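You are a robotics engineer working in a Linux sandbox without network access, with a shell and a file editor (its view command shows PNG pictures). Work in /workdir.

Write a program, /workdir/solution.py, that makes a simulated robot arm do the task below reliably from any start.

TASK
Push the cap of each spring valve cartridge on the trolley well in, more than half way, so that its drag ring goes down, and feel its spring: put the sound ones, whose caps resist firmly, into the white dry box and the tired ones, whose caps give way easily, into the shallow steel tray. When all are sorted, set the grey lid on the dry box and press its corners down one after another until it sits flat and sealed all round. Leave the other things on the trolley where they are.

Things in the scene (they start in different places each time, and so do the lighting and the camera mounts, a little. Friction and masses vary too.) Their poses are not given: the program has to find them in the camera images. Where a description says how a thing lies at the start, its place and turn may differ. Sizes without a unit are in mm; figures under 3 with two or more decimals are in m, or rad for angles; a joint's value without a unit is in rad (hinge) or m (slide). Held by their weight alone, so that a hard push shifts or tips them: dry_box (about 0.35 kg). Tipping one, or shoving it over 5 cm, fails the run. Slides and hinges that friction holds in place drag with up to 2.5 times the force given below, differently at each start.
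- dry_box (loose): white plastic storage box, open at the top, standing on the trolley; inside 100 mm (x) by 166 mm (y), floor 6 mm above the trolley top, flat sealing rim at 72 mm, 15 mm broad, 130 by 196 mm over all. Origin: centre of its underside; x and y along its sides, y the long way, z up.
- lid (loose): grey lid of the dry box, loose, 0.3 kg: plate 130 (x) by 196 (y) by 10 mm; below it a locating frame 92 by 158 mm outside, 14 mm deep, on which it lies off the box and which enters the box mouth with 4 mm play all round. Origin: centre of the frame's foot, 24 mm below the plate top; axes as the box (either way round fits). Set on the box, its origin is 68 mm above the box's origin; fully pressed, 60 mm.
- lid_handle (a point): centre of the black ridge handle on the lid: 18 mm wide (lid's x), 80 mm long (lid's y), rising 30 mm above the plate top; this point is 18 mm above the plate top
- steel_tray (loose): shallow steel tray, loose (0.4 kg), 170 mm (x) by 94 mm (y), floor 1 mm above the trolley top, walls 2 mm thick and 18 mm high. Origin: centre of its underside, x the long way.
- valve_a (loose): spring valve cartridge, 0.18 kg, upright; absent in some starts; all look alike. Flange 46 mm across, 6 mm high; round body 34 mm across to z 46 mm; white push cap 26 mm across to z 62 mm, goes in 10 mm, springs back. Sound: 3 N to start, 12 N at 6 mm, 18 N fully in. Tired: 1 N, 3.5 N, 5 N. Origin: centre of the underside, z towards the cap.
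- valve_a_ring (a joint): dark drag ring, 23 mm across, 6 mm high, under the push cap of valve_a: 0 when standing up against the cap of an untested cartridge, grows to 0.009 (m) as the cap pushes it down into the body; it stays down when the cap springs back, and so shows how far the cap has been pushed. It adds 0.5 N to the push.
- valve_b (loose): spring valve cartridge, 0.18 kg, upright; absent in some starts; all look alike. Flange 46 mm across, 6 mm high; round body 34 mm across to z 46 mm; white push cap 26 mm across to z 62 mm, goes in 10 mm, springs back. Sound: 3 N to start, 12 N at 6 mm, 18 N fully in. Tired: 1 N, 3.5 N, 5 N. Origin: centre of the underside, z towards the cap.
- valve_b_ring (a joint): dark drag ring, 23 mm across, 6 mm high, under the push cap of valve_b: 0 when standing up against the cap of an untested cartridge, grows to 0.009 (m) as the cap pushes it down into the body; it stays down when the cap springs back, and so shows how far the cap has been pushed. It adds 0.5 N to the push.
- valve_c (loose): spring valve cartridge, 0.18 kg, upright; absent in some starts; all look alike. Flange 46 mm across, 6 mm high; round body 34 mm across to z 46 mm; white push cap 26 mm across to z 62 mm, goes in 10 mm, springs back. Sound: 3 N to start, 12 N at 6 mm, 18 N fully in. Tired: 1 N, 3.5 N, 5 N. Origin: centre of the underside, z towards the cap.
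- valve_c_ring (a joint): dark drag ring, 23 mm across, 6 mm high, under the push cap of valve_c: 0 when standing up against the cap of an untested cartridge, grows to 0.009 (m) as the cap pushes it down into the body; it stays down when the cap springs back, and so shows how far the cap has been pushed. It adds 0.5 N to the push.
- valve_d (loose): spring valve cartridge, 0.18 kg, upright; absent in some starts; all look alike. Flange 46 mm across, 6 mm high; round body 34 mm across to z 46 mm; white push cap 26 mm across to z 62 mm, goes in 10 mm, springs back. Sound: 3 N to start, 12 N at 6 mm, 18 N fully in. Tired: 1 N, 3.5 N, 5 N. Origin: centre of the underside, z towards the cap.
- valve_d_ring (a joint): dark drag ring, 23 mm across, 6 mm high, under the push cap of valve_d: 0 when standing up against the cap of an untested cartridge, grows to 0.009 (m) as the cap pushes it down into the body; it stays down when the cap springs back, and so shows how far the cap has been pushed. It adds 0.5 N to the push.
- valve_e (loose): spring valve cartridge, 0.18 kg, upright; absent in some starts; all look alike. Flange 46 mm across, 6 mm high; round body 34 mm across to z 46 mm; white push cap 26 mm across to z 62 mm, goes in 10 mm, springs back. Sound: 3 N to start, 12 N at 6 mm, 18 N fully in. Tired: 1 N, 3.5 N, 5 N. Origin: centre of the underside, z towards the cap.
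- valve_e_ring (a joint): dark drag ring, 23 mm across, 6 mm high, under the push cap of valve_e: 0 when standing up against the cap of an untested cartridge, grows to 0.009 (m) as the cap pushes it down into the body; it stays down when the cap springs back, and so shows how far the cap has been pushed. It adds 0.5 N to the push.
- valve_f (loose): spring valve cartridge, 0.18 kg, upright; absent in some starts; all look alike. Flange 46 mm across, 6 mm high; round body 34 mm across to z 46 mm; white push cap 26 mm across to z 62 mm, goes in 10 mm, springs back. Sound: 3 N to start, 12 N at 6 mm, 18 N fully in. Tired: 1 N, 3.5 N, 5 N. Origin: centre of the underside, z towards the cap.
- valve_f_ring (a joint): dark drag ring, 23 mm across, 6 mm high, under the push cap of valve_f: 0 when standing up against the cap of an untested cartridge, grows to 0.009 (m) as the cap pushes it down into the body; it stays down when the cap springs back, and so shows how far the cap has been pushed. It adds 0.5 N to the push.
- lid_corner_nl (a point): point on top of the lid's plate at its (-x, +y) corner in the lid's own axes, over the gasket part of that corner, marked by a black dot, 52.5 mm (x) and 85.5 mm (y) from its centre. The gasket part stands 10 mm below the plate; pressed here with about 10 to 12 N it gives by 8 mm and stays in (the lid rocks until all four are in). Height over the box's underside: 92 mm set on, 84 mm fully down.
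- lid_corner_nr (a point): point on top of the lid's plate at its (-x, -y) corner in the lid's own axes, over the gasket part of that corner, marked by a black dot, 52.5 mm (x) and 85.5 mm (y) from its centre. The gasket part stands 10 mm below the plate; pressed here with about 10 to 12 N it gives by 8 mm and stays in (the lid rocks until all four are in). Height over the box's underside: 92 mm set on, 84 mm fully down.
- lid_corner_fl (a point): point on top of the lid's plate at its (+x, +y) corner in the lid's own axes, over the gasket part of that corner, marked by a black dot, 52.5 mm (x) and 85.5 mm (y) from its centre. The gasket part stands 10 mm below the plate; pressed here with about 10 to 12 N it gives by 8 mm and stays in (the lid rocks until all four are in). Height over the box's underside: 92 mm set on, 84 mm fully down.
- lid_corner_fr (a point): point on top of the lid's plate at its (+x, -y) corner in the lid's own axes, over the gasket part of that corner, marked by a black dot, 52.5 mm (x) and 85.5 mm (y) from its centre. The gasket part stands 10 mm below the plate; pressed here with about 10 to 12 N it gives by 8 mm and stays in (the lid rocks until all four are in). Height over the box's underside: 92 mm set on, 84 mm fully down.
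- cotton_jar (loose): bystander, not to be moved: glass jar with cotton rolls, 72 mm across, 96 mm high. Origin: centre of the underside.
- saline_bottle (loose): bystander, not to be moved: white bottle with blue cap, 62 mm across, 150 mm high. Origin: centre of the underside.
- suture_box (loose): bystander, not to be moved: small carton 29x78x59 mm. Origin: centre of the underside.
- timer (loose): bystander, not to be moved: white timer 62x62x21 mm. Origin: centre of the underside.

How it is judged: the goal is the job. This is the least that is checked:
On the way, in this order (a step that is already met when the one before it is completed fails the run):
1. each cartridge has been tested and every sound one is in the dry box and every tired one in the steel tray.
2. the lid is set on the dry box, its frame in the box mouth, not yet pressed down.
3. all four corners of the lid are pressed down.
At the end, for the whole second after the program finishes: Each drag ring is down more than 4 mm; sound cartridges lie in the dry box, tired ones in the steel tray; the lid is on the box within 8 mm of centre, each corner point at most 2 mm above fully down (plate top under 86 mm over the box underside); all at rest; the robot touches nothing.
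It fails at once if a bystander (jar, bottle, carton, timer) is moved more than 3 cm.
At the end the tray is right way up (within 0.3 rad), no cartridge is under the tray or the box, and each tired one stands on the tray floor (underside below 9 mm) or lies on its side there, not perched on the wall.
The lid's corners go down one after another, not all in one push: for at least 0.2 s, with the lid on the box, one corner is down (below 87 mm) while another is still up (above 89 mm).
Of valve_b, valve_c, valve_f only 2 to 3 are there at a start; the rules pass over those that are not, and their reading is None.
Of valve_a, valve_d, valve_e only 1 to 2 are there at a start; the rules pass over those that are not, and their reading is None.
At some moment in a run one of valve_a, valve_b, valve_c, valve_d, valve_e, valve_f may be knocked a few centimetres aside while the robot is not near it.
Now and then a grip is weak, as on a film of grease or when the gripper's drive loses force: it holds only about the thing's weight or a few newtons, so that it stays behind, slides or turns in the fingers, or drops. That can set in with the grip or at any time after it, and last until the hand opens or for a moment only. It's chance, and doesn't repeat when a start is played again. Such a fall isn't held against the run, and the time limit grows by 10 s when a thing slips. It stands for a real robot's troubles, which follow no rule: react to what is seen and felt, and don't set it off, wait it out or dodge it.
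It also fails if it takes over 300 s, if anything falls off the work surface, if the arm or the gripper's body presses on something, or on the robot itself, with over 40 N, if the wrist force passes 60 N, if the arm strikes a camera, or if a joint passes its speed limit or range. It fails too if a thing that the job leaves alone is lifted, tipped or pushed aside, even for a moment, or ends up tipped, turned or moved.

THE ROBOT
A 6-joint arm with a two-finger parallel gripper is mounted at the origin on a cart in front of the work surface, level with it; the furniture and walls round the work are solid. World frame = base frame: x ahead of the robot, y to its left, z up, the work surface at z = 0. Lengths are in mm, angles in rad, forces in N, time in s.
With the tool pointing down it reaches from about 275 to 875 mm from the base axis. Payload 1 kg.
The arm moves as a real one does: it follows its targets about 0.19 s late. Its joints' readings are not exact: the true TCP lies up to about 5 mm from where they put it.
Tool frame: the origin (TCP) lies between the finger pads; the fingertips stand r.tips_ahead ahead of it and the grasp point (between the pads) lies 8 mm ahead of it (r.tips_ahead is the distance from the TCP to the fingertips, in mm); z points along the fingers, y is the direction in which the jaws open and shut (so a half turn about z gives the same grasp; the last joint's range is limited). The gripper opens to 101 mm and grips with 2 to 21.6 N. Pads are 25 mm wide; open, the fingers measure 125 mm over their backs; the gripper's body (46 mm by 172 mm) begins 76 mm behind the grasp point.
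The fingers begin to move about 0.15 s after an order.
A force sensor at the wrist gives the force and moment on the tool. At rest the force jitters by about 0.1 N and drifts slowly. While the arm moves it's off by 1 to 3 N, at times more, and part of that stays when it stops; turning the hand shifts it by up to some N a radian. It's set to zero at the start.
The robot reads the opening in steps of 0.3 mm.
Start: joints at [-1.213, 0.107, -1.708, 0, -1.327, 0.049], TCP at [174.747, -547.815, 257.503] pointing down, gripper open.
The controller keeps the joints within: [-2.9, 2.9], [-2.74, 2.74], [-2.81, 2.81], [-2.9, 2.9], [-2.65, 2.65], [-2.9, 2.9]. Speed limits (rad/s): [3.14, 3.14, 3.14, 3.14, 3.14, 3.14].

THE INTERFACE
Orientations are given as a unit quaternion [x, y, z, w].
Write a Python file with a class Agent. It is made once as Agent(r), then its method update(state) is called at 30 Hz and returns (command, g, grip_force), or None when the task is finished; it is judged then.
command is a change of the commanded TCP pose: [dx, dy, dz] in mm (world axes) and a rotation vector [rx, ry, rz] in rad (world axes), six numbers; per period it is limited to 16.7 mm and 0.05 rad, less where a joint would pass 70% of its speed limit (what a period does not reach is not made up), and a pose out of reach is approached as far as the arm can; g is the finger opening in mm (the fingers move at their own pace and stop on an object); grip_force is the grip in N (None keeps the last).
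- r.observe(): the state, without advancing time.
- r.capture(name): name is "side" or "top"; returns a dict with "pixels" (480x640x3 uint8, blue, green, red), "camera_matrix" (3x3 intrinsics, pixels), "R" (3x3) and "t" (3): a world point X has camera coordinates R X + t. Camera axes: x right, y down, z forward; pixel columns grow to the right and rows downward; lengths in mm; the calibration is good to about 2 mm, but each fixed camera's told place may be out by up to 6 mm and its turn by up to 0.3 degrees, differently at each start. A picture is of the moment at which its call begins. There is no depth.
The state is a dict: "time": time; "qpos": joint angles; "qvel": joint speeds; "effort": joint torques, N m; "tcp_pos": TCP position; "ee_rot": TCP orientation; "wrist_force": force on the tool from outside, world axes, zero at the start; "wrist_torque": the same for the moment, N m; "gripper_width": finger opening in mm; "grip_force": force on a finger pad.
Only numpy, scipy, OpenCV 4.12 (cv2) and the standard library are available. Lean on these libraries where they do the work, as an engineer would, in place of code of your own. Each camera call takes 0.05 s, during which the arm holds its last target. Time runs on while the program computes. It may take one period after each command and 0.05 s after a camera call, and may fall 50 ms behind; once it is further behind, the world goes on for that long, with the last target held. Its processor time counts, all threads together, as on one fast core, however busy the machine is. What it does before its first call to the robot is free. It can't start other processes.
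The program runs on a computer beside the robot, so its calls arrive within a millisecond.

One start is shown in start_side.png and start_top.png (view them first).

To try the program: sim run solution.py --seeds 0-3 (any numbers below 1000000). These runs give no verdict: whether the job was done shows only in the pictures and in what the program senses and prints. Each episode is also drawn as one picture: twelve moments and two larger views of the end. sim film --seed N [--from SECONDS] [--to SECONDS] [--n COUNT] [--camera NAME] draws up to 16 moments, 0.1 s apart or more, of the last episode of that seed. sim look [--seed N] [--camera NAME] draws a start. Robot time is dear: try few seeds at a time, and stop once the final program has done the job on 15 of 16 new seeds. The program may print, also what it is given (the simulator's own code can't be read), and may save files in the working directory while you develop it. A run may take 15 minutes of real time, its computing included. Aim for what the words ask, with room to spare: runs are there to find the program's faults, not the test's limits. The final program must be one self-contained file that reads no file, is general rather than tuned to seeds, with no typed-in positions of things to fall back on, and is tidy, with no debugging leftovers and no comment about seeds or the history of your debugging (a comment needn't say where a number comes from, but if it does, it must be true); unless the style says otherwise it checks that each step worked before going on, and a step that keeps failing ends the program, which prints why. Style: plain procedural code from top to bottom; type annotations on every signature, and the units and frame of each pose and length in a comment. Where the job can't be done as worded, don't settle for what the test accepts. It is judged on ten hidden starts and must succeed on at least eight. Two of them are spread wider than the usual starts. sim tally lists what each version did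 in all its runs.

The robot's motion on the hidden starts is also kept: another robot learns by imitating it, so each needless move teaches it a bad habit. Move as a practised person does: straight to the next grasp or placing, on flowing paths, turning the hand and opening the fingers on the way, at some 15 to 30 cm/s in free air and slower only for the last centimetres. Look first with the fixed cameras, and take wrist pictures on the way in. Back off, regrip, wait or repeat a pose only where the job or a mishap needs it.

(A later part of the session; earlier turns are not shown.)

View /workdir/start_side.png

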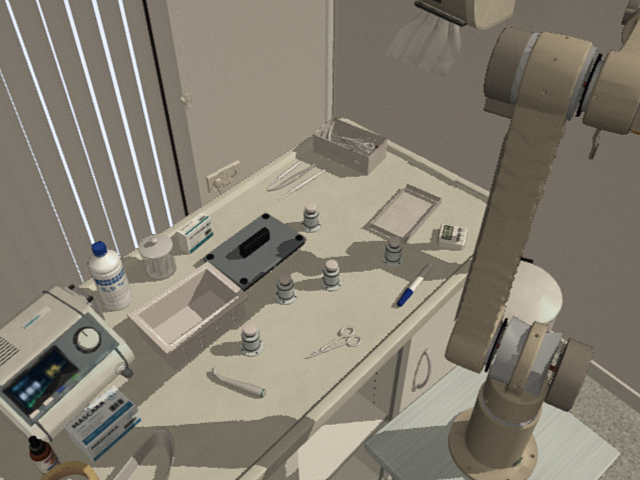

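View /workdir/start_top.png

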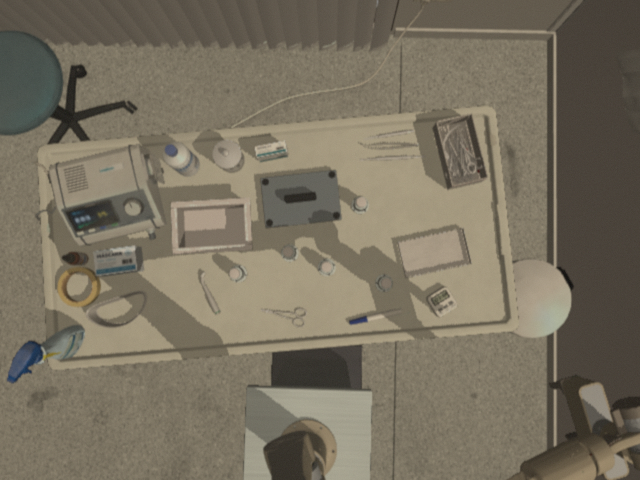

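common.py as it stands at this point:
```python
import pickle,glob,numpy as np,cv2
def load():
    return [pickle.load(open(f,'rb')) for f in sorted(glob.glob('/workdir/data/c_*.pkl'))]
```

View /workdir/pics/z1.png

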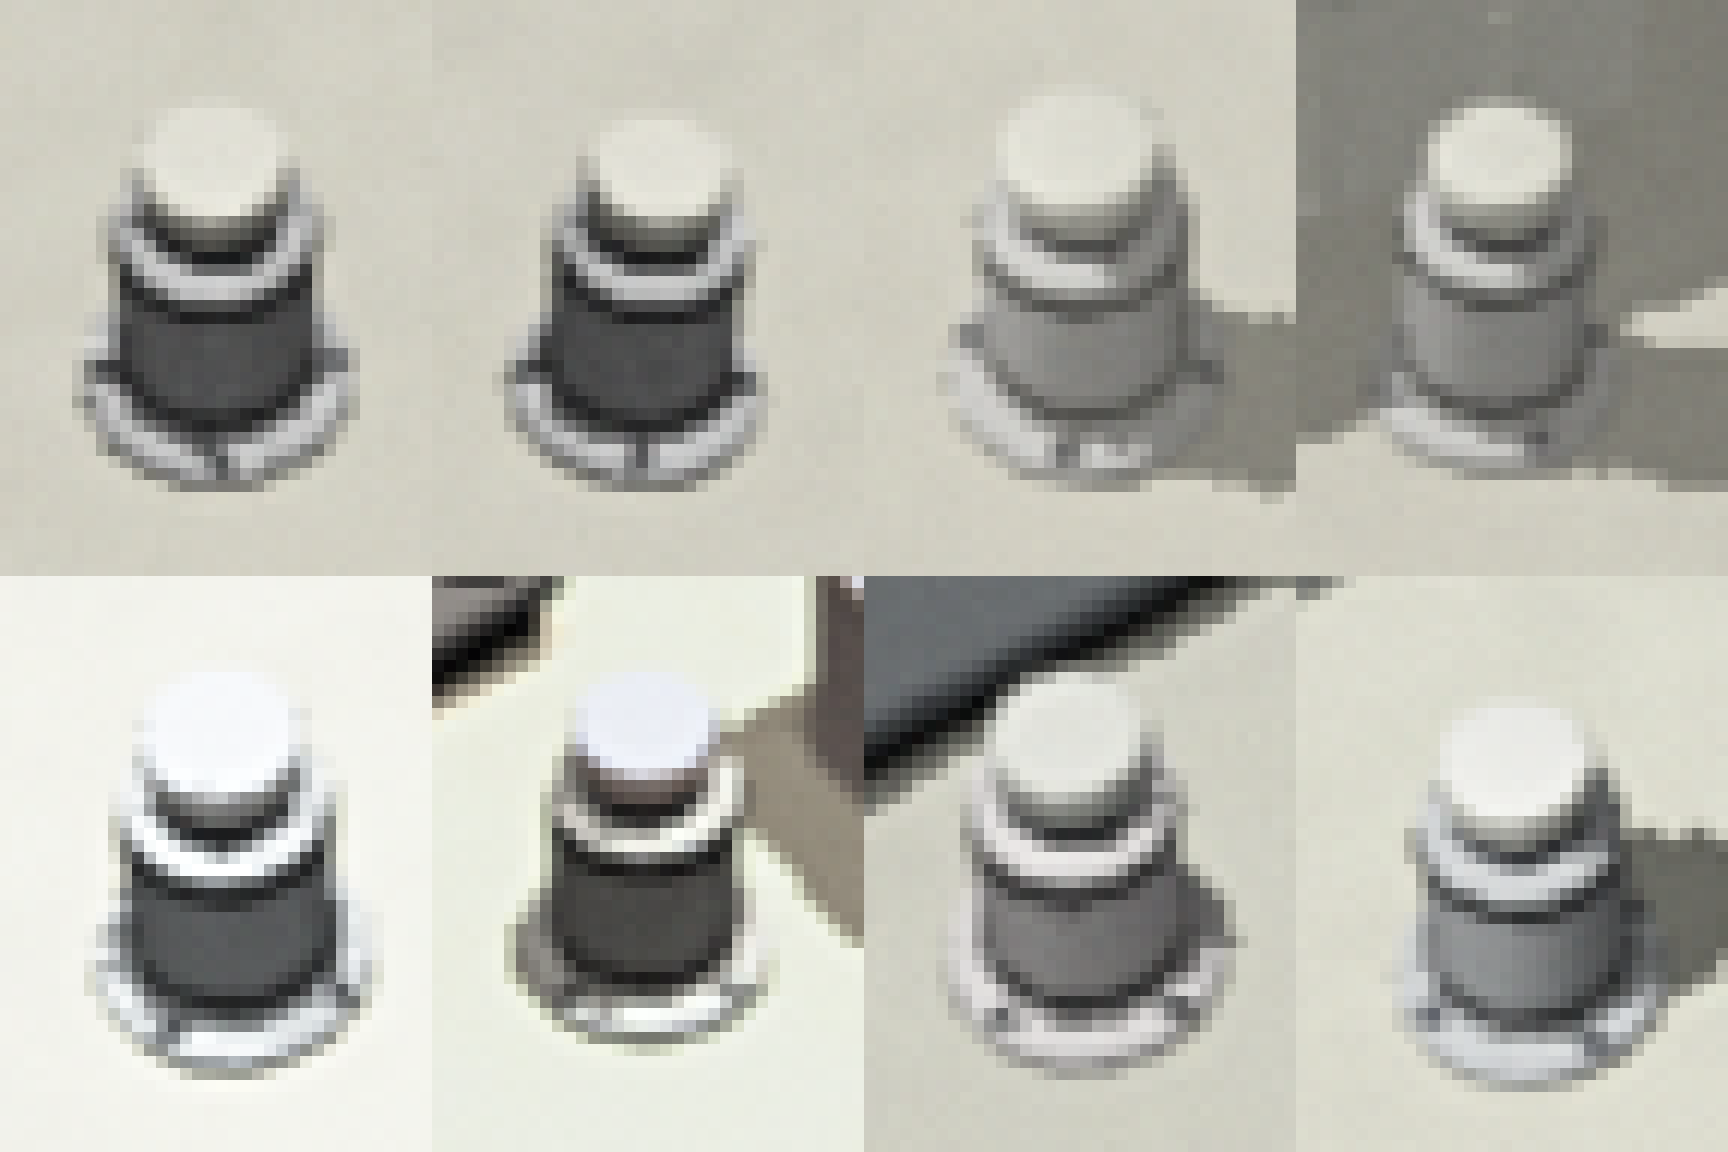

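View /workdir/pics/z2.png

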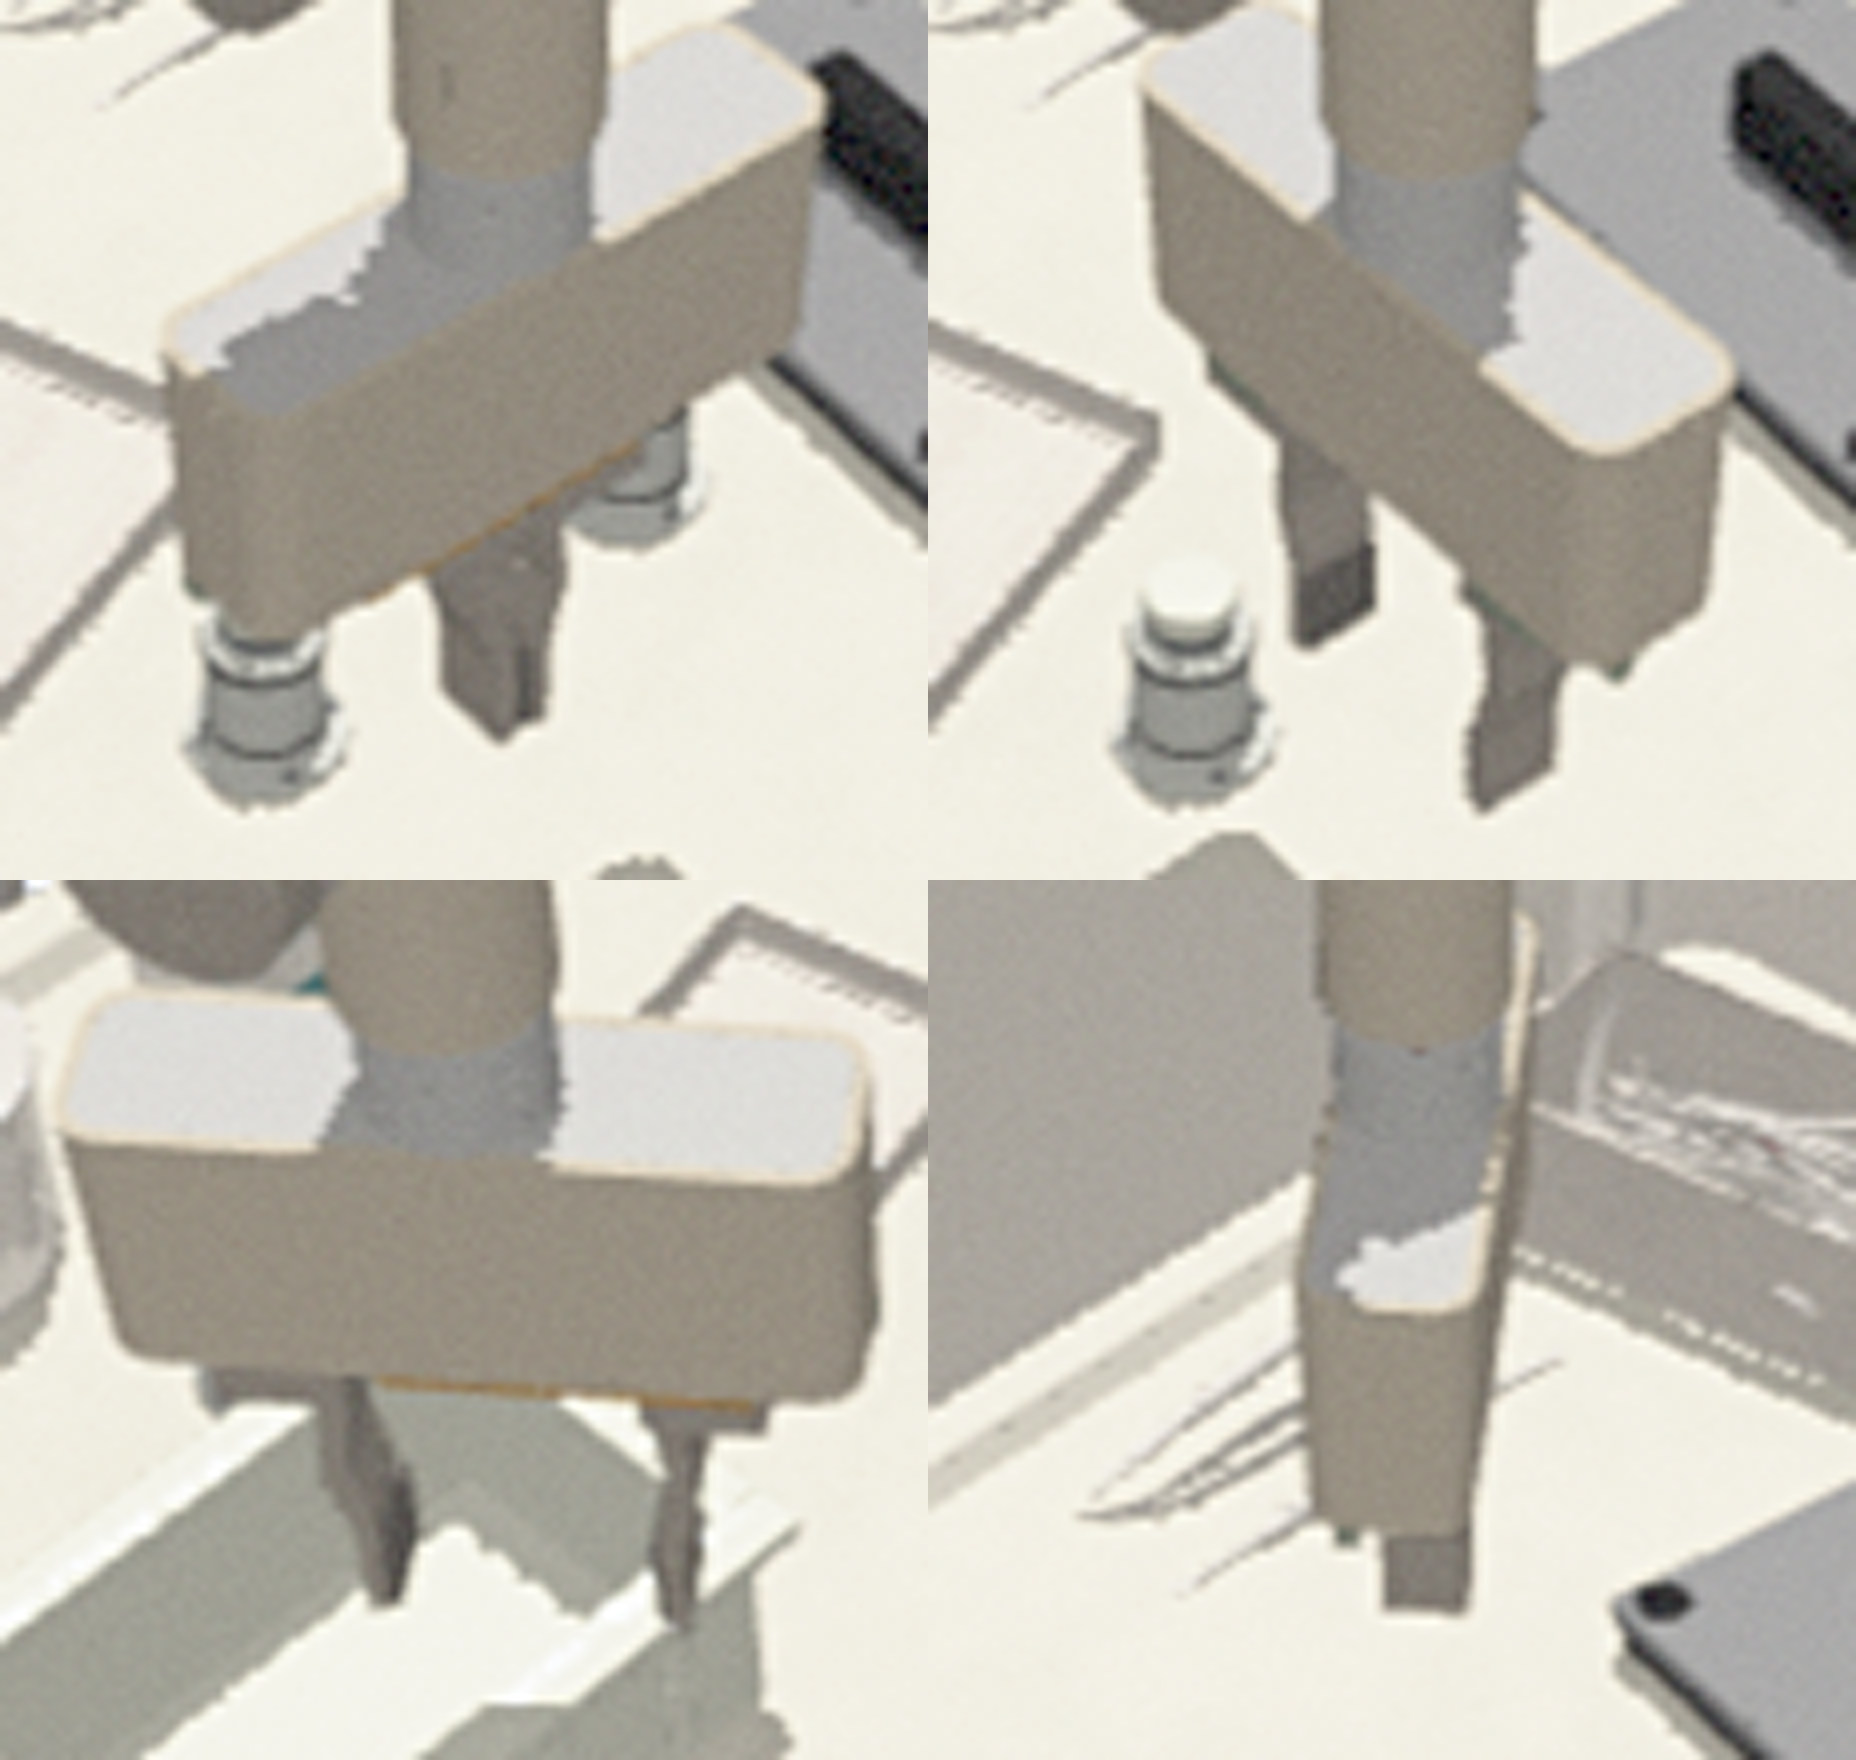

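```bash
cd /workdir; cat > vis.py <<'E'
import itertools
from typing import Callable, Generator, Optional
import cv2
import numpy as np
from scipy.optimize import least_squares, minimize
from scipy.spatial.transform import Rotation
Array=np.ndarray
View=dict
UP=np.array([0,0,1.])
cv2.setNumThreads(1)
AREA=np.array([[270.,-560.],[830.,500.]])
LID_DOTS=np.array([[52.5,85.5,0],[-52.5,85.5,0],[-52.5,-85.5,0],[52.5,-85.5,0]])
VALVE_STACK=[(23,0,5,.9),(17,5,46,.85),(17.4,8,11,.25),(17.4,38,41,.25),(11.5,46,52,.15),(13,52,62,1.)]
AMB=[.5,.9]
def turn(a):
    c,s=np.cos(a),np.sin(a)
    return np.array([[c,-s,0],[s,c,0],[0,0,1]])
def make_view(shot,shift=np.zeros(3)):
    K,R=shot['camera_matrix'],shot['R']; t=shot['t']-R@shift
    im=shot['pixels'].astype(np.float32)
    return dict(P=K@np.c_[R,t],eye=-R.T@t,rays=R.T@np.linalg.inv(K),colour=im,grey=np.log(cv2.cvtColor(im,cv2.COLOR_BGR2GRAY)+20),shot=shot)
def project(v,p):
    h=p@v['P'][:,:3].T+v['P'][:,3]
    return h[...,:2]/h[...,2:]
def rays(v,px):
    return px@v['rays'][:,:2].T+v['rays'][:,2]
def on_plane(v,px,z):
    d=rays(v,px)
    return v['eye']+d*(z-v['eye'][2])/d[...,2:]
def plan_view(v,image,z,area,step):
    H=v['P']@np.array([[step,0,area[0,0]],[0,step,area[0,1]],[0,0,z],[0,0,1]])
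    size=((area[1]-area[0])/step).astype(int)+1
    return cv2.warpPerspective(image,H,tuple(size),flags=cv2.INTER_LINEAR|cv2.WARP_INVERSE_MAP,borderMode=cv2.BORDER_REPLICATE)
def peaks(score,apart,least,count):
    rows,cols=np.nonzero((score>=cv2.dilate(score,np.ones((2*apart+1,)*2)))&(score>least))
    order=np.argsort(-score[rows,cols])[:count]
    return np.c_[cols,rows][order]
def find_dots(v,z,area):
    step=1.5
    flat=plan_view(v,v['grey'],z,area,step)
    smooth=cv2.GaussianBlur(flat,(0,0),.8)
    r=np.hypot(*np.mgrid[-8:9,-8:9])*step
    score=cv2.erode(smooth,(abs(r-10.8)<.8).astype(np.uint8))-cv2.dilate(smooth,(r<4).astype(np.uint8))
    score=cv2.GaussianBlur(score,(0,0),.7)
    out=[]
    for c in peaks(score,6,.08,24):
        s=score[c[1],c[0]]; c=c.astype(float)
        for _ in range(3):
            patch=np.exp(cv2.getRectSubPix(flat,(17,17),tuple(c)))
            level=(np.median(patch[abs(r-10.8)<.8])*3+patch[r<4].mean())/4
            m=cv2.moments(np.clip(level-patch,0,None)*(r<10))
            c+=np.array([m['m10'],m['m01']])/(m['m00']+1e-6)-8 if m['m00']>0 else 0
        out.append(np.r_[project(v,np.r_[area[0]+c*step,z]),s])
    return np.array(out).reshape(-1,3)
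def dot_rectangle(v,dots,z):
    p=on_plane(v,dots[:,:2],z)[:,:2]
    d=np.linalg.norm(p[:,None]-p,axis=2)
    best,bs=None,0
    for a,b in zip(*np.nonzero((d>88)&(d<115))):
        for c in np.nonzero((d[b]>150)&(d[b]<185)&(abs(d[a]-197)<18))[0]:
            u,w=p[b]-p[a],p[c]-p[b]
            miss=np.linalg.norm(p-(p[a]+w),axis=1); e=miss.argmin()
            s=dots[[a,b,c,e],2].sum()-.02*miss[e]
            if u[0]*w[1]>u[1]*w[0] and miss[e]<10 and s>bs: best,bs=dots[[a,b,c,e],:2],s
    return best
def rectangle(hx,hy,z,step=6):
    c=np.array([[hx,hy,z],[-hx,hy,z],[-hx,-hy,z],[hx,-hy,z],[hx,hy,z]],float)
    out=[]
    for a,b in zip(c,c[1:]):
        L=np.linalg.norm(b-a); d=(b-a)/L
        out+=[np.r_[a+d*s,d] for s in np.linspace(5,L-5,int(L/step))]
    return np.array(out)
def gradients(im):
    return np.dstack([cv2.Scharr(im,-1,1,0),cv2.Scharr(im,-1,0,1)])/32
def sample(im,px):
    return cv2.remap(im,px.astype(np.float32).reshape(len(px),-1,2),None,cv2.INTER_LINEAR).reshape(px.shape[:-1]+im.shape[2:])
def edge_normals(v,pts,dirs):
    px=project(v,pts); t=project(v,pts+dirs)-px
    t/=np.linalg.norm(t,axis=1,keepdims=True)
    return px,np.c_[-t[:,1],t[:,0]]
def edge_strength(v,px,n,reach=.7):
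    d=np.linalg.norm(sample(v['colour'],px+reach*n)-sample(v['colour'],px-reach*n),axis=-1)
    return d/(d+25)
def outline_score(v,outline,pose):
    R=turn(pose[2])
    return edge_strength(v,*edge_normals(v,outline[:,:3]@R.T+[pose[0],pose[1],0],outline[:,3:]@R.T)).mean()
def fit_outline(views,outline,pose,span=4.):
    sc=np.array([1,1,.012])
    res=minimize(lambda x:-sum(outline_score(v,outline,pose+x*sc) for v in views),np.zeros(3),method='Nelder-Mead',options=dict(initial_simplex=np.vstack([np.eye(3),-np.ones(3)*.5])*span,xatol=.15,fatol=1))
    return pose+res.x*sc,-res.fun/len(views)
def search_rectangle(views,sizes,z,free):
    step=4
    tensors=[]
    for v in views:
        g=gradients(plan_view(v,cv2.GaussianBlur(v['colour'],(0,0),.6),z,AREA,step)); gx,gy=g[...,:3],g[...,3:]
        tensors.append([(gx*gx).sum(2),(gx*gy).sum(2),(gy*gy).sum(2)])
    angles=np.radians(np.arange(0,180,5))
    maps=[]
    for a in angles:
        c,s=float(np.cos(a)),float(np.sin(a))
        tot=0
        for xx,xy,yy in tensors:
            along=np.sqrt(abs(c*c*xx+2*c*s*xy+s*s*yy)); across=np.sqrt(abs(s*s*xx-2*c*s*xy+c*c*yy))
            d=np.maximum(along-across,0); tot=tot+d/(d+6)
        maps.append(cv2.GaussianBlur(tot,(0,0),.7))
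    edges=np.vstack([rectangle(*s,0,2) for s in sizes])
    scores=[]
    for i,a in enumerate(angles):
        cells=np.rint((edges[:,:3]@turn(a).T)[:,:2]/step).astype(int)+30
        tot=1
        for k in (0,1):
            kern=np.zeros((61,61),np.float32); sel=abs(edges[:,4-k])>.5
            np.add.at(kern,(cells[sel,1],cells[sel,0]),1/sel.sum())
            tot=tot*cv2.filter2D(maps[(i+18*k)%36],-1,kern,borderType=cv2.BORDER_CONSTANT)
        scores.append(tot)
    scores=np.array(scores)
    out=[np.r_[AREA[0]+c*step,angles[scores[:,c[1],c[0]].argmax()]] for c in peaks(scores.max(0),3,0,40)]
    return [p for p in out if free(p)][:3]
BOX=np.vstack([rectangle(50,83,72),rectangle(65,98,72)])
TRAY=np.vstack([rectangle(84,46,18),rectangle(84,46,1)])

def render_valve(v,base,axis,amb):
    mid=np.rint(project(v,base+31*axis)); H=20
    g=(np.arange(2*(2*H+1))-.5)/2-H
    d=rays(v,mid+np.dstack(np.meshgrid(g,g))).astype(np.float32)
    o=v['eye']-base
    oz,dz=o@axis,d@axis
    orad,drad=o-oz*axis,d-dz[...,None]*axis
    a=(drad**2).sum(2)+1e-12; tm=-(drad@orad)/a; miss=((orad+tm[...,None]*drad)**2).sum(2)
    depth=np.full(a.shape,np.inf); shade=np.ones(a.shape)
    for r,z0,z1,alb in VALVE_STACK:
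        half=np.sqrt(np.maximum(r*r-miss,0)/a)
        t0,t1=(z0-oz)/dz,(z1-oz)/dz
        cap=np.minimum(t0,t1); enter=np.maximum(cap,tm-half)
        hit=(miss<r*r)&(enter<np.minimum(np.maximum(t0,t1),tm+half))&(enter<depth)
        up=np.where(cap>tm-half,-np.sign(dz)*axis[2],(orad[2]+enter*drad[...,2])/r)
        depth[hit]=enter[hit]; shade[hit]=alb*(amb+(1-amb)*np.maximum(up[hit],0))
    small=lambda x:cv2.resize(x.astype(np.float32),(2*H+1,)*2,interpolation=cv2.INTER_AREA)
    return np.log(cv2.GaussianBlur(small(shade),(0,0),.6)+.1),(small(depth<np.inf)>.2).astype(np.float32),mid-project(v,base)
def highpass(im): return im-cv2.GaussianBlur(im,(0,0),2.5)
def match_valve(v,base,axis,reach,seen=None):
    """scores for shifts -reach..reach px"""
    best=-1
    for amb in AMB:
        T,M,off=render_valve(v,base,axis,amb); T=highpass(T)
        mid=tuple(project(v,base)+off); size=(41+2*reach,)*2
        I=highpass(cv2.getRectSubPix(v['grey'],size,mid))
        V=np.ones_like(I) if seen is None else cv2.getRectSubPix(seen,size,mid)
        cc=lambda a,b:cv2.matchTemplate(a,b,cv2.TM_CCORR)
        n=cc(V,M)
        best=np.maximum(best,cc(V*I,M*T)/np.sqrt((cc(V*I*I,M)+n*.03**2+1e-3)*(cc(V,M*T*T)*.85+.15*(M*T*T).sum())))
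    return best.astype(np.float32)
def fit_valve(v,base,axis,reach,seen=None):
    s=match_valve(v,base,axis,reach+1,seen)
    _,top,_,(c,r)=cv2.minMaxLoc(s[1:-1,1:-1]); c+=1;r+=1
    sub=lambda a:np.clip((a[0]-a[2])/(2*min(a[0]+a[2]-2*a[1],-1e-6)),-.5,.5)
    sh=np.array([c+sub(s[r,c-1:c+2]),r+sub(s[r-1:r+2,c])])-reach-1
    mid=base+31*axis
    return base+on_plane(v,project(v,mid)+sh,mid[2])-mid,top
def valve_candidates(v,seen):
    out=[]
    for x in np.arange(AREA[0,0]+90,AREA[1,0],180):
        for y in np.arange(AREA[0,1]+90,AREA[1,1],180):
            base=np.array([x,y,0]); R=70
            s=match_valve(v,base,UP,R,seen)
            for c in peaks(s,5,.3,6):
                p=on_plane(v,project(v,base+31*UP)+c-R,31)-31*UP
                if abs(p-base).max()<95: out.append((s[c[1],c[0]],p))
    return sorted(out,key=lambda t:-t[0])
E
cat > t1.py <<'E'
from common import *
from vis import *
import time
np.set_printoptions(precision=2,suppress=True,linewidth=200)
ims=[];res=[]
for i,d in enumerate(load()):
    t0=time.process_time()
    S,T=make_view(d['side'][0]),make_view(d['top'][0])
    dt=find_dots(T,24,AREA); ds=find_dots(S,24,AREA)
    q=dot_rectangle(T,dt,24); pt=on_plane(T,q,24); ps=on_plane(S,ds[:,:2],24)
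    df=np.array([ps[np.linalg.norm(ps-p,axis=1).argmin()]-p for p in pt])
    sh=np.median(df,0); T=make_view(d['top'][0],sh); lid=pt.mean(0)+sh
    print(i,'dots',len(dt),len(ds),dt[:6,2],ds[:6,2],df[:,:2].ravel(),np.linalg.norm(pt-np.roll(pt,1,0),axis=1))
    t1=time.process_time()
    c=[fit_outline([S,T],BOX,p) for p in search_rectangle([S,T],[(50,83),(65,98)],72,lambda p:np.hypot(*(p[:2]-lid[:2]))>110)]
    box=max(c,key=lambda t:t[1])[0]
    bs,bt=fit_outline([S],BOX,box,2)[0],fit_outline([T],BOX,box,2)[0]
    print('  box',box,np.array([x[1] for x in c]),(bs-bt)*[1,1,57])
    c=[fit_outline([S,T],TRAY,p) for p in search_rectangle([S,T],[(84,46)],12,lambda p:min(np.hypot(*(p[:2]-lid[:2])),np.hypot(*(p[:2]-box[:2])))>100)]
    tray=max(c,key=lambda t:t[1])[0]
    print('  tray',tray,np.array([x[1] for x in c]),(fit_outline([S],TRAY,tray,2)[0]-fit_outline([T],TRAY,tray,2)[0])*[1,1,57])
    t2=time.process_time()
    vs=[]
    for s,p in valve_candidates(S,None)[:14]:
        if any(np.linalg.norm(p-w[0])<25 for w in vs): continue
        p,s=fit_valve(S,p,UP,3); p2,s2=fit_valve(T,p,UP,2); vs.append((p,s,s2,p2))
    for p,s,s2,p2 in vs[:7]: print('     v',p[:2],'%.2f %.2f'%(s,s2),(p2-p)[:2])
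    print('  time',t1-t0,t2-t1,time.process_time()-t2)
    im=cv2.resize(d['side'][0]['pixels'],None,fx=2,fy=2)
    for o,p in((BOX,box),(TRAY,tray)):
        for u in project(S,o[:,:3]@turn(p[2]).T+[p[0],p[1],0]): cv2.circle(im,tuple(np.rint(u*2+.5).astype(int)),1,(0,0,255),-1)
    for p,s,s2,_ in vs:
        if s>.55: cv2.circle(im,tuple(np.rint(project(S,p+62*UP)*2+.5).astype(int)),3,(0,160,0),-1)
    ims.append(im[260:820,240:960]); res.append((lid,box,tray,vs,sh))
pickle.dump(res,open('data/res.pkl','wb'))
cv2.imwrite('pics/z1.png',np.vstack([np.hstack(ims[i:i+3]) for i in range(0,12,3)]))
E
OMP_NUM_THREADS=1 python3 t1.py
```

View /workdir/pics/z1.png

```text
0 dots 7 8 [0.5  0.49 0.45 0.38 0.19 0.18] [0.77 0.72 0.67 0.61 0.27 0.19] [  2.13 -11.55   2.12 -10.98   2.64 -10.93   1.78 -11.3 ] [170.3  104.43 171.04 104.85]
  box [498.1  224.94   0.13] [0.62 0.42 0.32] [-0.19  1.31 -0.33]
  tray [609.48  33.41   1.91] [0.64 0.56 0.42] [-3.51  0.72  0.11]
     v [505.51  -0.7 ] 0.68 0.68 [-1.23  0.53]
     v [ 513.11 -139.25] 0.62 0.70 [-0.29 -0.42]
     v [631.01 164.58] 0.55 0.72 [-1.2  -0.35]
     v [ 438.23 -188.51] 0.42 0.09 [-2.19  3.12]
     v [ 483.43 -110.74] 0.40 0.15 [-3.1  -5.47]
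     v [ 755.85 -111.47] 0.34 0.04 [ 3.31 -5.04]
     v [669.68 148.31] 0.32 0.10 [-6.14  6.24]
  time 0.038173029000000025 0.38474155600000004 0.19314233800000002
1 dots 8 8 [0.41 0.39 0.36 0.35 0.16 0.12] [0.7  0.67 0.63 0.62 0.26 0.19] [-14.55   5.29 -12.83   4.92 -12.45   6.86 -14.03   7.07] [171.55 105.39 171.43 105.12]
  box [ 595.2  -208.55    3.  ] [0.57 0.4  0.32] [-1.41  5.85  0.17]
  tray [669.28  36.59   2.21] [0.67 0.47 0.43] [-1.91  0.54  0.26]
     v [440.72  38.93] 0.82 0.58 [-1.94 -3.41]
     v [ 410.99 -128.1 ] 0.81 0.58 [-2.42 -1.93]
     v [519.29 -32.7 ] 0.78 0.50 [-0.72 -2.08]
     v [385.3  162.57] 0.71 0.58 [-2.5  -0.11]
     v [414.72 143.99] 0.43 0.14 [-0.74  5.63]
     v [382.91 -98.6 ] 0.37 0.08 [ 2.13 -4.88]
     v [554.08 -58.87] 0.38 0.11 [-6.24  6.19]
  time 0.018644683999999856 0.3823182140000001 0.19980973400000002
2 dots 6 9 [0.39 0.38 0.34 0.28 0.2  0.15] [0.77 0.7  0.66 0.65 0.31 0.21] [0.65 5.32 1.21 6.   0.49 6.58 0.48 5.85] [171.36 105.7  172.   105.62]
  box [575.76  30.5    3.02] [0.6  0.39 0.36] [-1.06  3.48 -0.08]
  tray [ 566.29 -274.44    2.8 ] [0.7  0.38 0.35] [2.09 1.61 0.31]
     v [ 468.97 -120.86] 0.76 0.63 [-0.8  -1.27]
     v [440.01  63.62] 0.73 0.69 [-1.2   0.32]
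     v [ 590.16 -150.16] 0.78 0.71 [-1.21 -2.09]
     v [440.71 139.6 ] 0.76 0.73 [0.02 1.21]
     v [ 750.16 -377.61] 0.40 0.21 [2.59 0.6 ]
     v [ 500.23 -150.41] 0.39 0.33 [-6.1   6.51]
     v [470.25  42.26] 0.35 0.34 [-3.62  5.53]
  time 0.01850828399999993 0.3833305149999999 0.2121509330000002
3 dots 7 10 [0.4  0.34 0.25 0.18 0.16 0.12] [0.67 0.62 0.62 0.6  0.37 0.2 ] [ 3.66 -1.26  3.43 -1.    3.54 -1.08  3.83 -2.02] [171.91 105.32 172.11 105.34]
  box [532.51 244.77   0.02] [0.59 0.37 0.38] [-1.76  4.57 -0.78]
  tray [627.42 -48.9    1.61] [0.71 0.54 0.35] [-1.32  0.88 -0.31]
     v [422.09 -77.27] 0.86 0.52 [-0.31 -1.41]
     v [ 661.97 -158.51] 0.80 0.79 [-0.85  0.27]
     v [430.77 124.  ] 0.75 0.76 [ 0.66 -3.08]
     v [ 442.95 -218.17] 0.75 0.74 [ 0.02 -0.59]
     v [625.44 108.4 ] 0.75 0.74 [-0.97 -0.87]
     v [ 516.67 -199.2 ] 0.41 0.09 [-6.34 -6.11]
     v [ 451.79 -105.88] 0.39 0.17 [-6.02  3.09]
  time 0.018424094000000224 0.3906250199999999 0.1910528170000001
4 dots 7 8 [0.47 0.41 0.39 0.35 0.15 0.15] [0.75 0.7  0.69 0.67 0.2  0.14] [1.89 1.77 1.44 1.24 2.16 0.62 2.2  1.25] [170.27 104.64 170.49 104.91]
  box [ 456.3  -147.08    3.07] [0.52 0.45 0.39] [-0.71  1.01  0.51]
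  tray [473.78 221.67   0.99] [0.7  0.54 0.43] [-0.12 -1.12  0.01]
     v [ 620.51 -132.96] 0.85 0.72 [-0.38  1.63]
     v [500.62 -23.05] 0.75 0.67 [-0.13  0.81]
     v [ 645.74 -243.57] 0.79 0.77 [-0.93  2.14]
     v [564.09 129.53] 0.39 0.14 [-0.52  6.3 ]
     v [ 658.47 -162.99] 0.38 0.02 [5.85 5.4 ]
     v [469.87   1.  ] 0.35 0.16 [ 4.3  -6.34]
     v [ 609.91 -210.6 ] 0.35 0.03 [6.43 1.94]
  time 0.019202704000000015 0.38374762500000026 0.2104973619999999
5 dots 7 7 [0.5  0.47 0.46 0.42 0.14 0.14] [0.39 0.35 0.32 0.31 0.14 0.12] [ 0.19  0.17  0.9   0.34 -0.35  1.75 -0.56  1.64] [170.09 104.47 170.65 104.41]
  box [635.09 -13.13   3.01] [0.53 0.37 0.4 ] [0.53 3.11 0.24]
  tray [ 579.63 -269.87    1.2 ] [0.73 0.56 0.42] [-1.52  0.48  0.38]
     v [511.26 -51.9 ] 0.75 0.70 [-2.31 -0.06]
     v [419.44 100.25] 0.85 0.69 [-2.27  1.22]
     v [ 524.17 -129.78] 0.76 0.76 [-2.44 -0.45]
     v [ 492.5  -101.53] 0.37 0.14 [ 5.92 -6.36]
     v [449.63  79.19] 0.35 0.07 [0.83 5.34]
     v [615.39 431.17] 0.33 0.04 [ 6.01 -6.14]
     v [ 379.28 -228.57] 0.31 0.06 [2.94 2.79]
  time 0.018328553999999997 0.39530660399999995 0.21197921300000022
6 dots 5 10 [0.26 0.25 0.25 0.24 0.15] [0.7  0.68 0.66 0.65 0.26 0.17] [5.37 1.71 4.94 2.72 4.13 2.41 4.42 1.59] [171.32 105.32 171.21 105.46]
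  box [ 574.37 -344.96    3.1 ] [0.58 0.41 0.37] [-2.74  0.89 -0.62]
  tray [547.54 278.02   2.94] [0.67 0.51 0.37] [-1.03  1.46 -0.27]
     v [504.58 131.37] 0.73 0.75 [-1.11 -0.62]
     v [ 521.15 -106.5 ] 0.74 0.68 [ 0.05 -0.16]
     v [ 479.38 -218.62] 0.74 0.75 [0.95 0.02]
     v [424.52 119.8 ] 0.78 0.72 [-0.1  -1.62]
     v [471.74 -15.59] 0.74 0.65 [-0.05 -1.34]
     v [749.66 -99.75] 0.37 0.05 [ 5.35 -4.92]
     v [ 390.11 -274.4 ] 0.36 0.13 [-4.55  1.8 ]
  time 0.0181543839999998 0.3963050050000003 0.21381210399999961
7 dots 6 9 [0.32 0.31 0.31 0.27 0.13 0.1 ] [0.62 0.62 0.58 0.57 0.28 0.2 ] [-1.04  4.26 -1.37  4.12 -1.33  4.12 -0.89  4.35] [171.15 105.43 171.21 105.55]
  box [ 555.84 -260.46    3.07] [0.56 0.41 0.37] [-0.68 -0.18  0.15]
  tray [643.79  -6.93   3.06] [0.69 0.54 0.35] [-1.98 -2.47 -0.38]
     v [415.9  168.12] 0.83 0.81 [-0.48  0.34]
     v [605.37 -99.64] 0.86 0.75 [-0.85  0.92]
     v [429.72   1.24] 0.85 0.56 [-0.71  0.59]
     v [ 446.95 -246.32] 0.76 0.77 [0.08 0.86]
     v [499.    70.17] 0.82 0.65 [-0.64  0.07]
     v [535.14  51.75] 0.38 0.22 [-4.94  6.1 ]
     v [680.91 231.03] 0.37 0.09 [4.83 6.13]
  time 0.020541875000000154 0.3862597870000002 0.18909594600000013
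8 dots 8 7 [0.5  0.48 0.48 0.39 0.16 0.12] [0.45 0.35 0.35 0.34 0.15 0.12] [  1.68 -10.22   1.78  -9.99   1.16  -9.28   1.95  -9.07] [170.92 104.97 171.43 105.67]
  box [648.   -46.31   0.08] [0.59 0.43 0.35] [-1.12  1.92  0.25]
  tray [543.57 192.17   0.16] [0.73 0.55 0.38] [0.98 1.66 0.17]
     v [515.27 -64.08] 0.84 0.70 [ 0.2  -0.45]
     v [496.83  76.74] 0.83 0.70 [-0.15 -0.97]
     v [ 478.76 -156.17] 0.84 0.80 [-0.07  0.06]
     v [ 418.63 -201.44] 0.84 0.83 [-0.07  0.02]
     v [417.05  84.65] 0.83 0.66 [ 1.18 -1.62]
     v [484.44 -37.66] 0.30 0.11 [ 5.47 -4.99]
     v [446.5   62.04] 0.34 0.16 [0.29 4.79]
  time 0.01974300500000048 0.382065184 0.21049005199999993
9 dots 7 7 [0.49 0.48 0.44 0.42 0.13 0.09] [0.42 0.38 0.36 0.36 0.18 0.1 ] [-14.89   9.97 -15.35   8.97 -13.92   7.55 -13.07   8.07] [171.15 105.03 170.92 105.09]
  box [ 572.65 -319.96    0.09] [0.57 0.44 0.42] [ 2.25 -7.65 -0.29]
  tray [668.13 -35.95   1.24] [0.68 0.47 0.51] [0.02 7.55 0.05]
     v [ 459.21 -226.55] 0.68 0.67 [-4.26 -3.98]
     v [532.64 102.37] 0.75 0.65 [-0.49 -1.39]
     v [ 664.35 -156.84] 0.73 0.77 [-0.58 -4.33]
     v [ 508.61 -106.45] 0.73 0.74 [-2.96 -2.58]
     v [427.44 -90.41] 0.73 0.67 [-3.67 -1.63]
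     v [ 541.37 -135.54] 0.35 0.06 [-6.37  6.27]
     v [749.64 -92.02] 0.34 0.02 [ 3.24 -1.66]
  time 0.01857063499999967 0.3974267849999995 0.21721815700000047
10 dots 7 7 [0.29 0.28 0.28 0.28 0.15 0.13] [0.31 0.26 0.26 0.23 0.18 0.16] [-3.33  7.19 -3.46  6.89 -3.08  5.79 -1.94  6.43] [171.25 105.04 170.85 105.07]
  box [ 582.58 -300.55    3.03] [0.62 0.4  0.38] [-0.39  2.85  0.14]
  tray [635.6   39.45   1.64] [0.63 0.39 0.33] [-3.11 -1.98  0.27]
     v [458.3  99.3] 0.71 0.64 [-1.08  0.18]
     v [ 627.87 -145.31] 0.72 0.77 [-0.22 -0.31]
     v [413.4  -64.45] 0.73 0.65 [-0.83  0.43]
     v [385.77 -37.05] 0.35 0.23 [ 5.94 -3.2 ]
     v [ 666.88 -177.14] 0.37 0.01 [-6.26  6.61]
     v [490.21  77.39] 0.39 0.05 [-6.1  6.4]
     v [443.02 -92.81] 0.40 0.04 [-6.07  6.47]
  time 0.01910940399999994 0.40362371099999983 0.21794318799999957
11 dots 6 7 [0.49 0.49 0.48 0.43 0.12 0.09] [0.33 0.29 0.28 0.28 0.19 0.18] [19.61  1.53 20.15  1.95 18.82  1.49 18.98  1.16] [170.9  104.88 170.91 104.95]
  box [633.55 -15.91   3.  ] [0.65 0.37 0.36] [-0.9   2.36  0.43]
  tray [501.01 277.48   2.05] [0.62 0.55 0.34] [-3.38  1.35 -0.29]
     v [410.37 150.24] 0.73 0.81 [ 0.81 -0.06]
     v [ 686.68 -209.49] 0.65 0.74 [-0.94  0.49]
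     v [522.82 -31.42] 0.70 0.62 [0.82 0.1 ]
     v [433.55 -91.7 ] 0.69 0.72 [0.68 0.2 ]
     v [490.53  -6.28] 0.38 0.13 [ 6.19 -6.06]
     v [ 727.34 -242.88] 0.33 0.05 [4.85 0.41]
     v [405.14 -64.13] 0.36 0.06 [ 6.1  -6.04]
  time 0.018560394000000535 0.37973584199999966 0.1889613050000003
```

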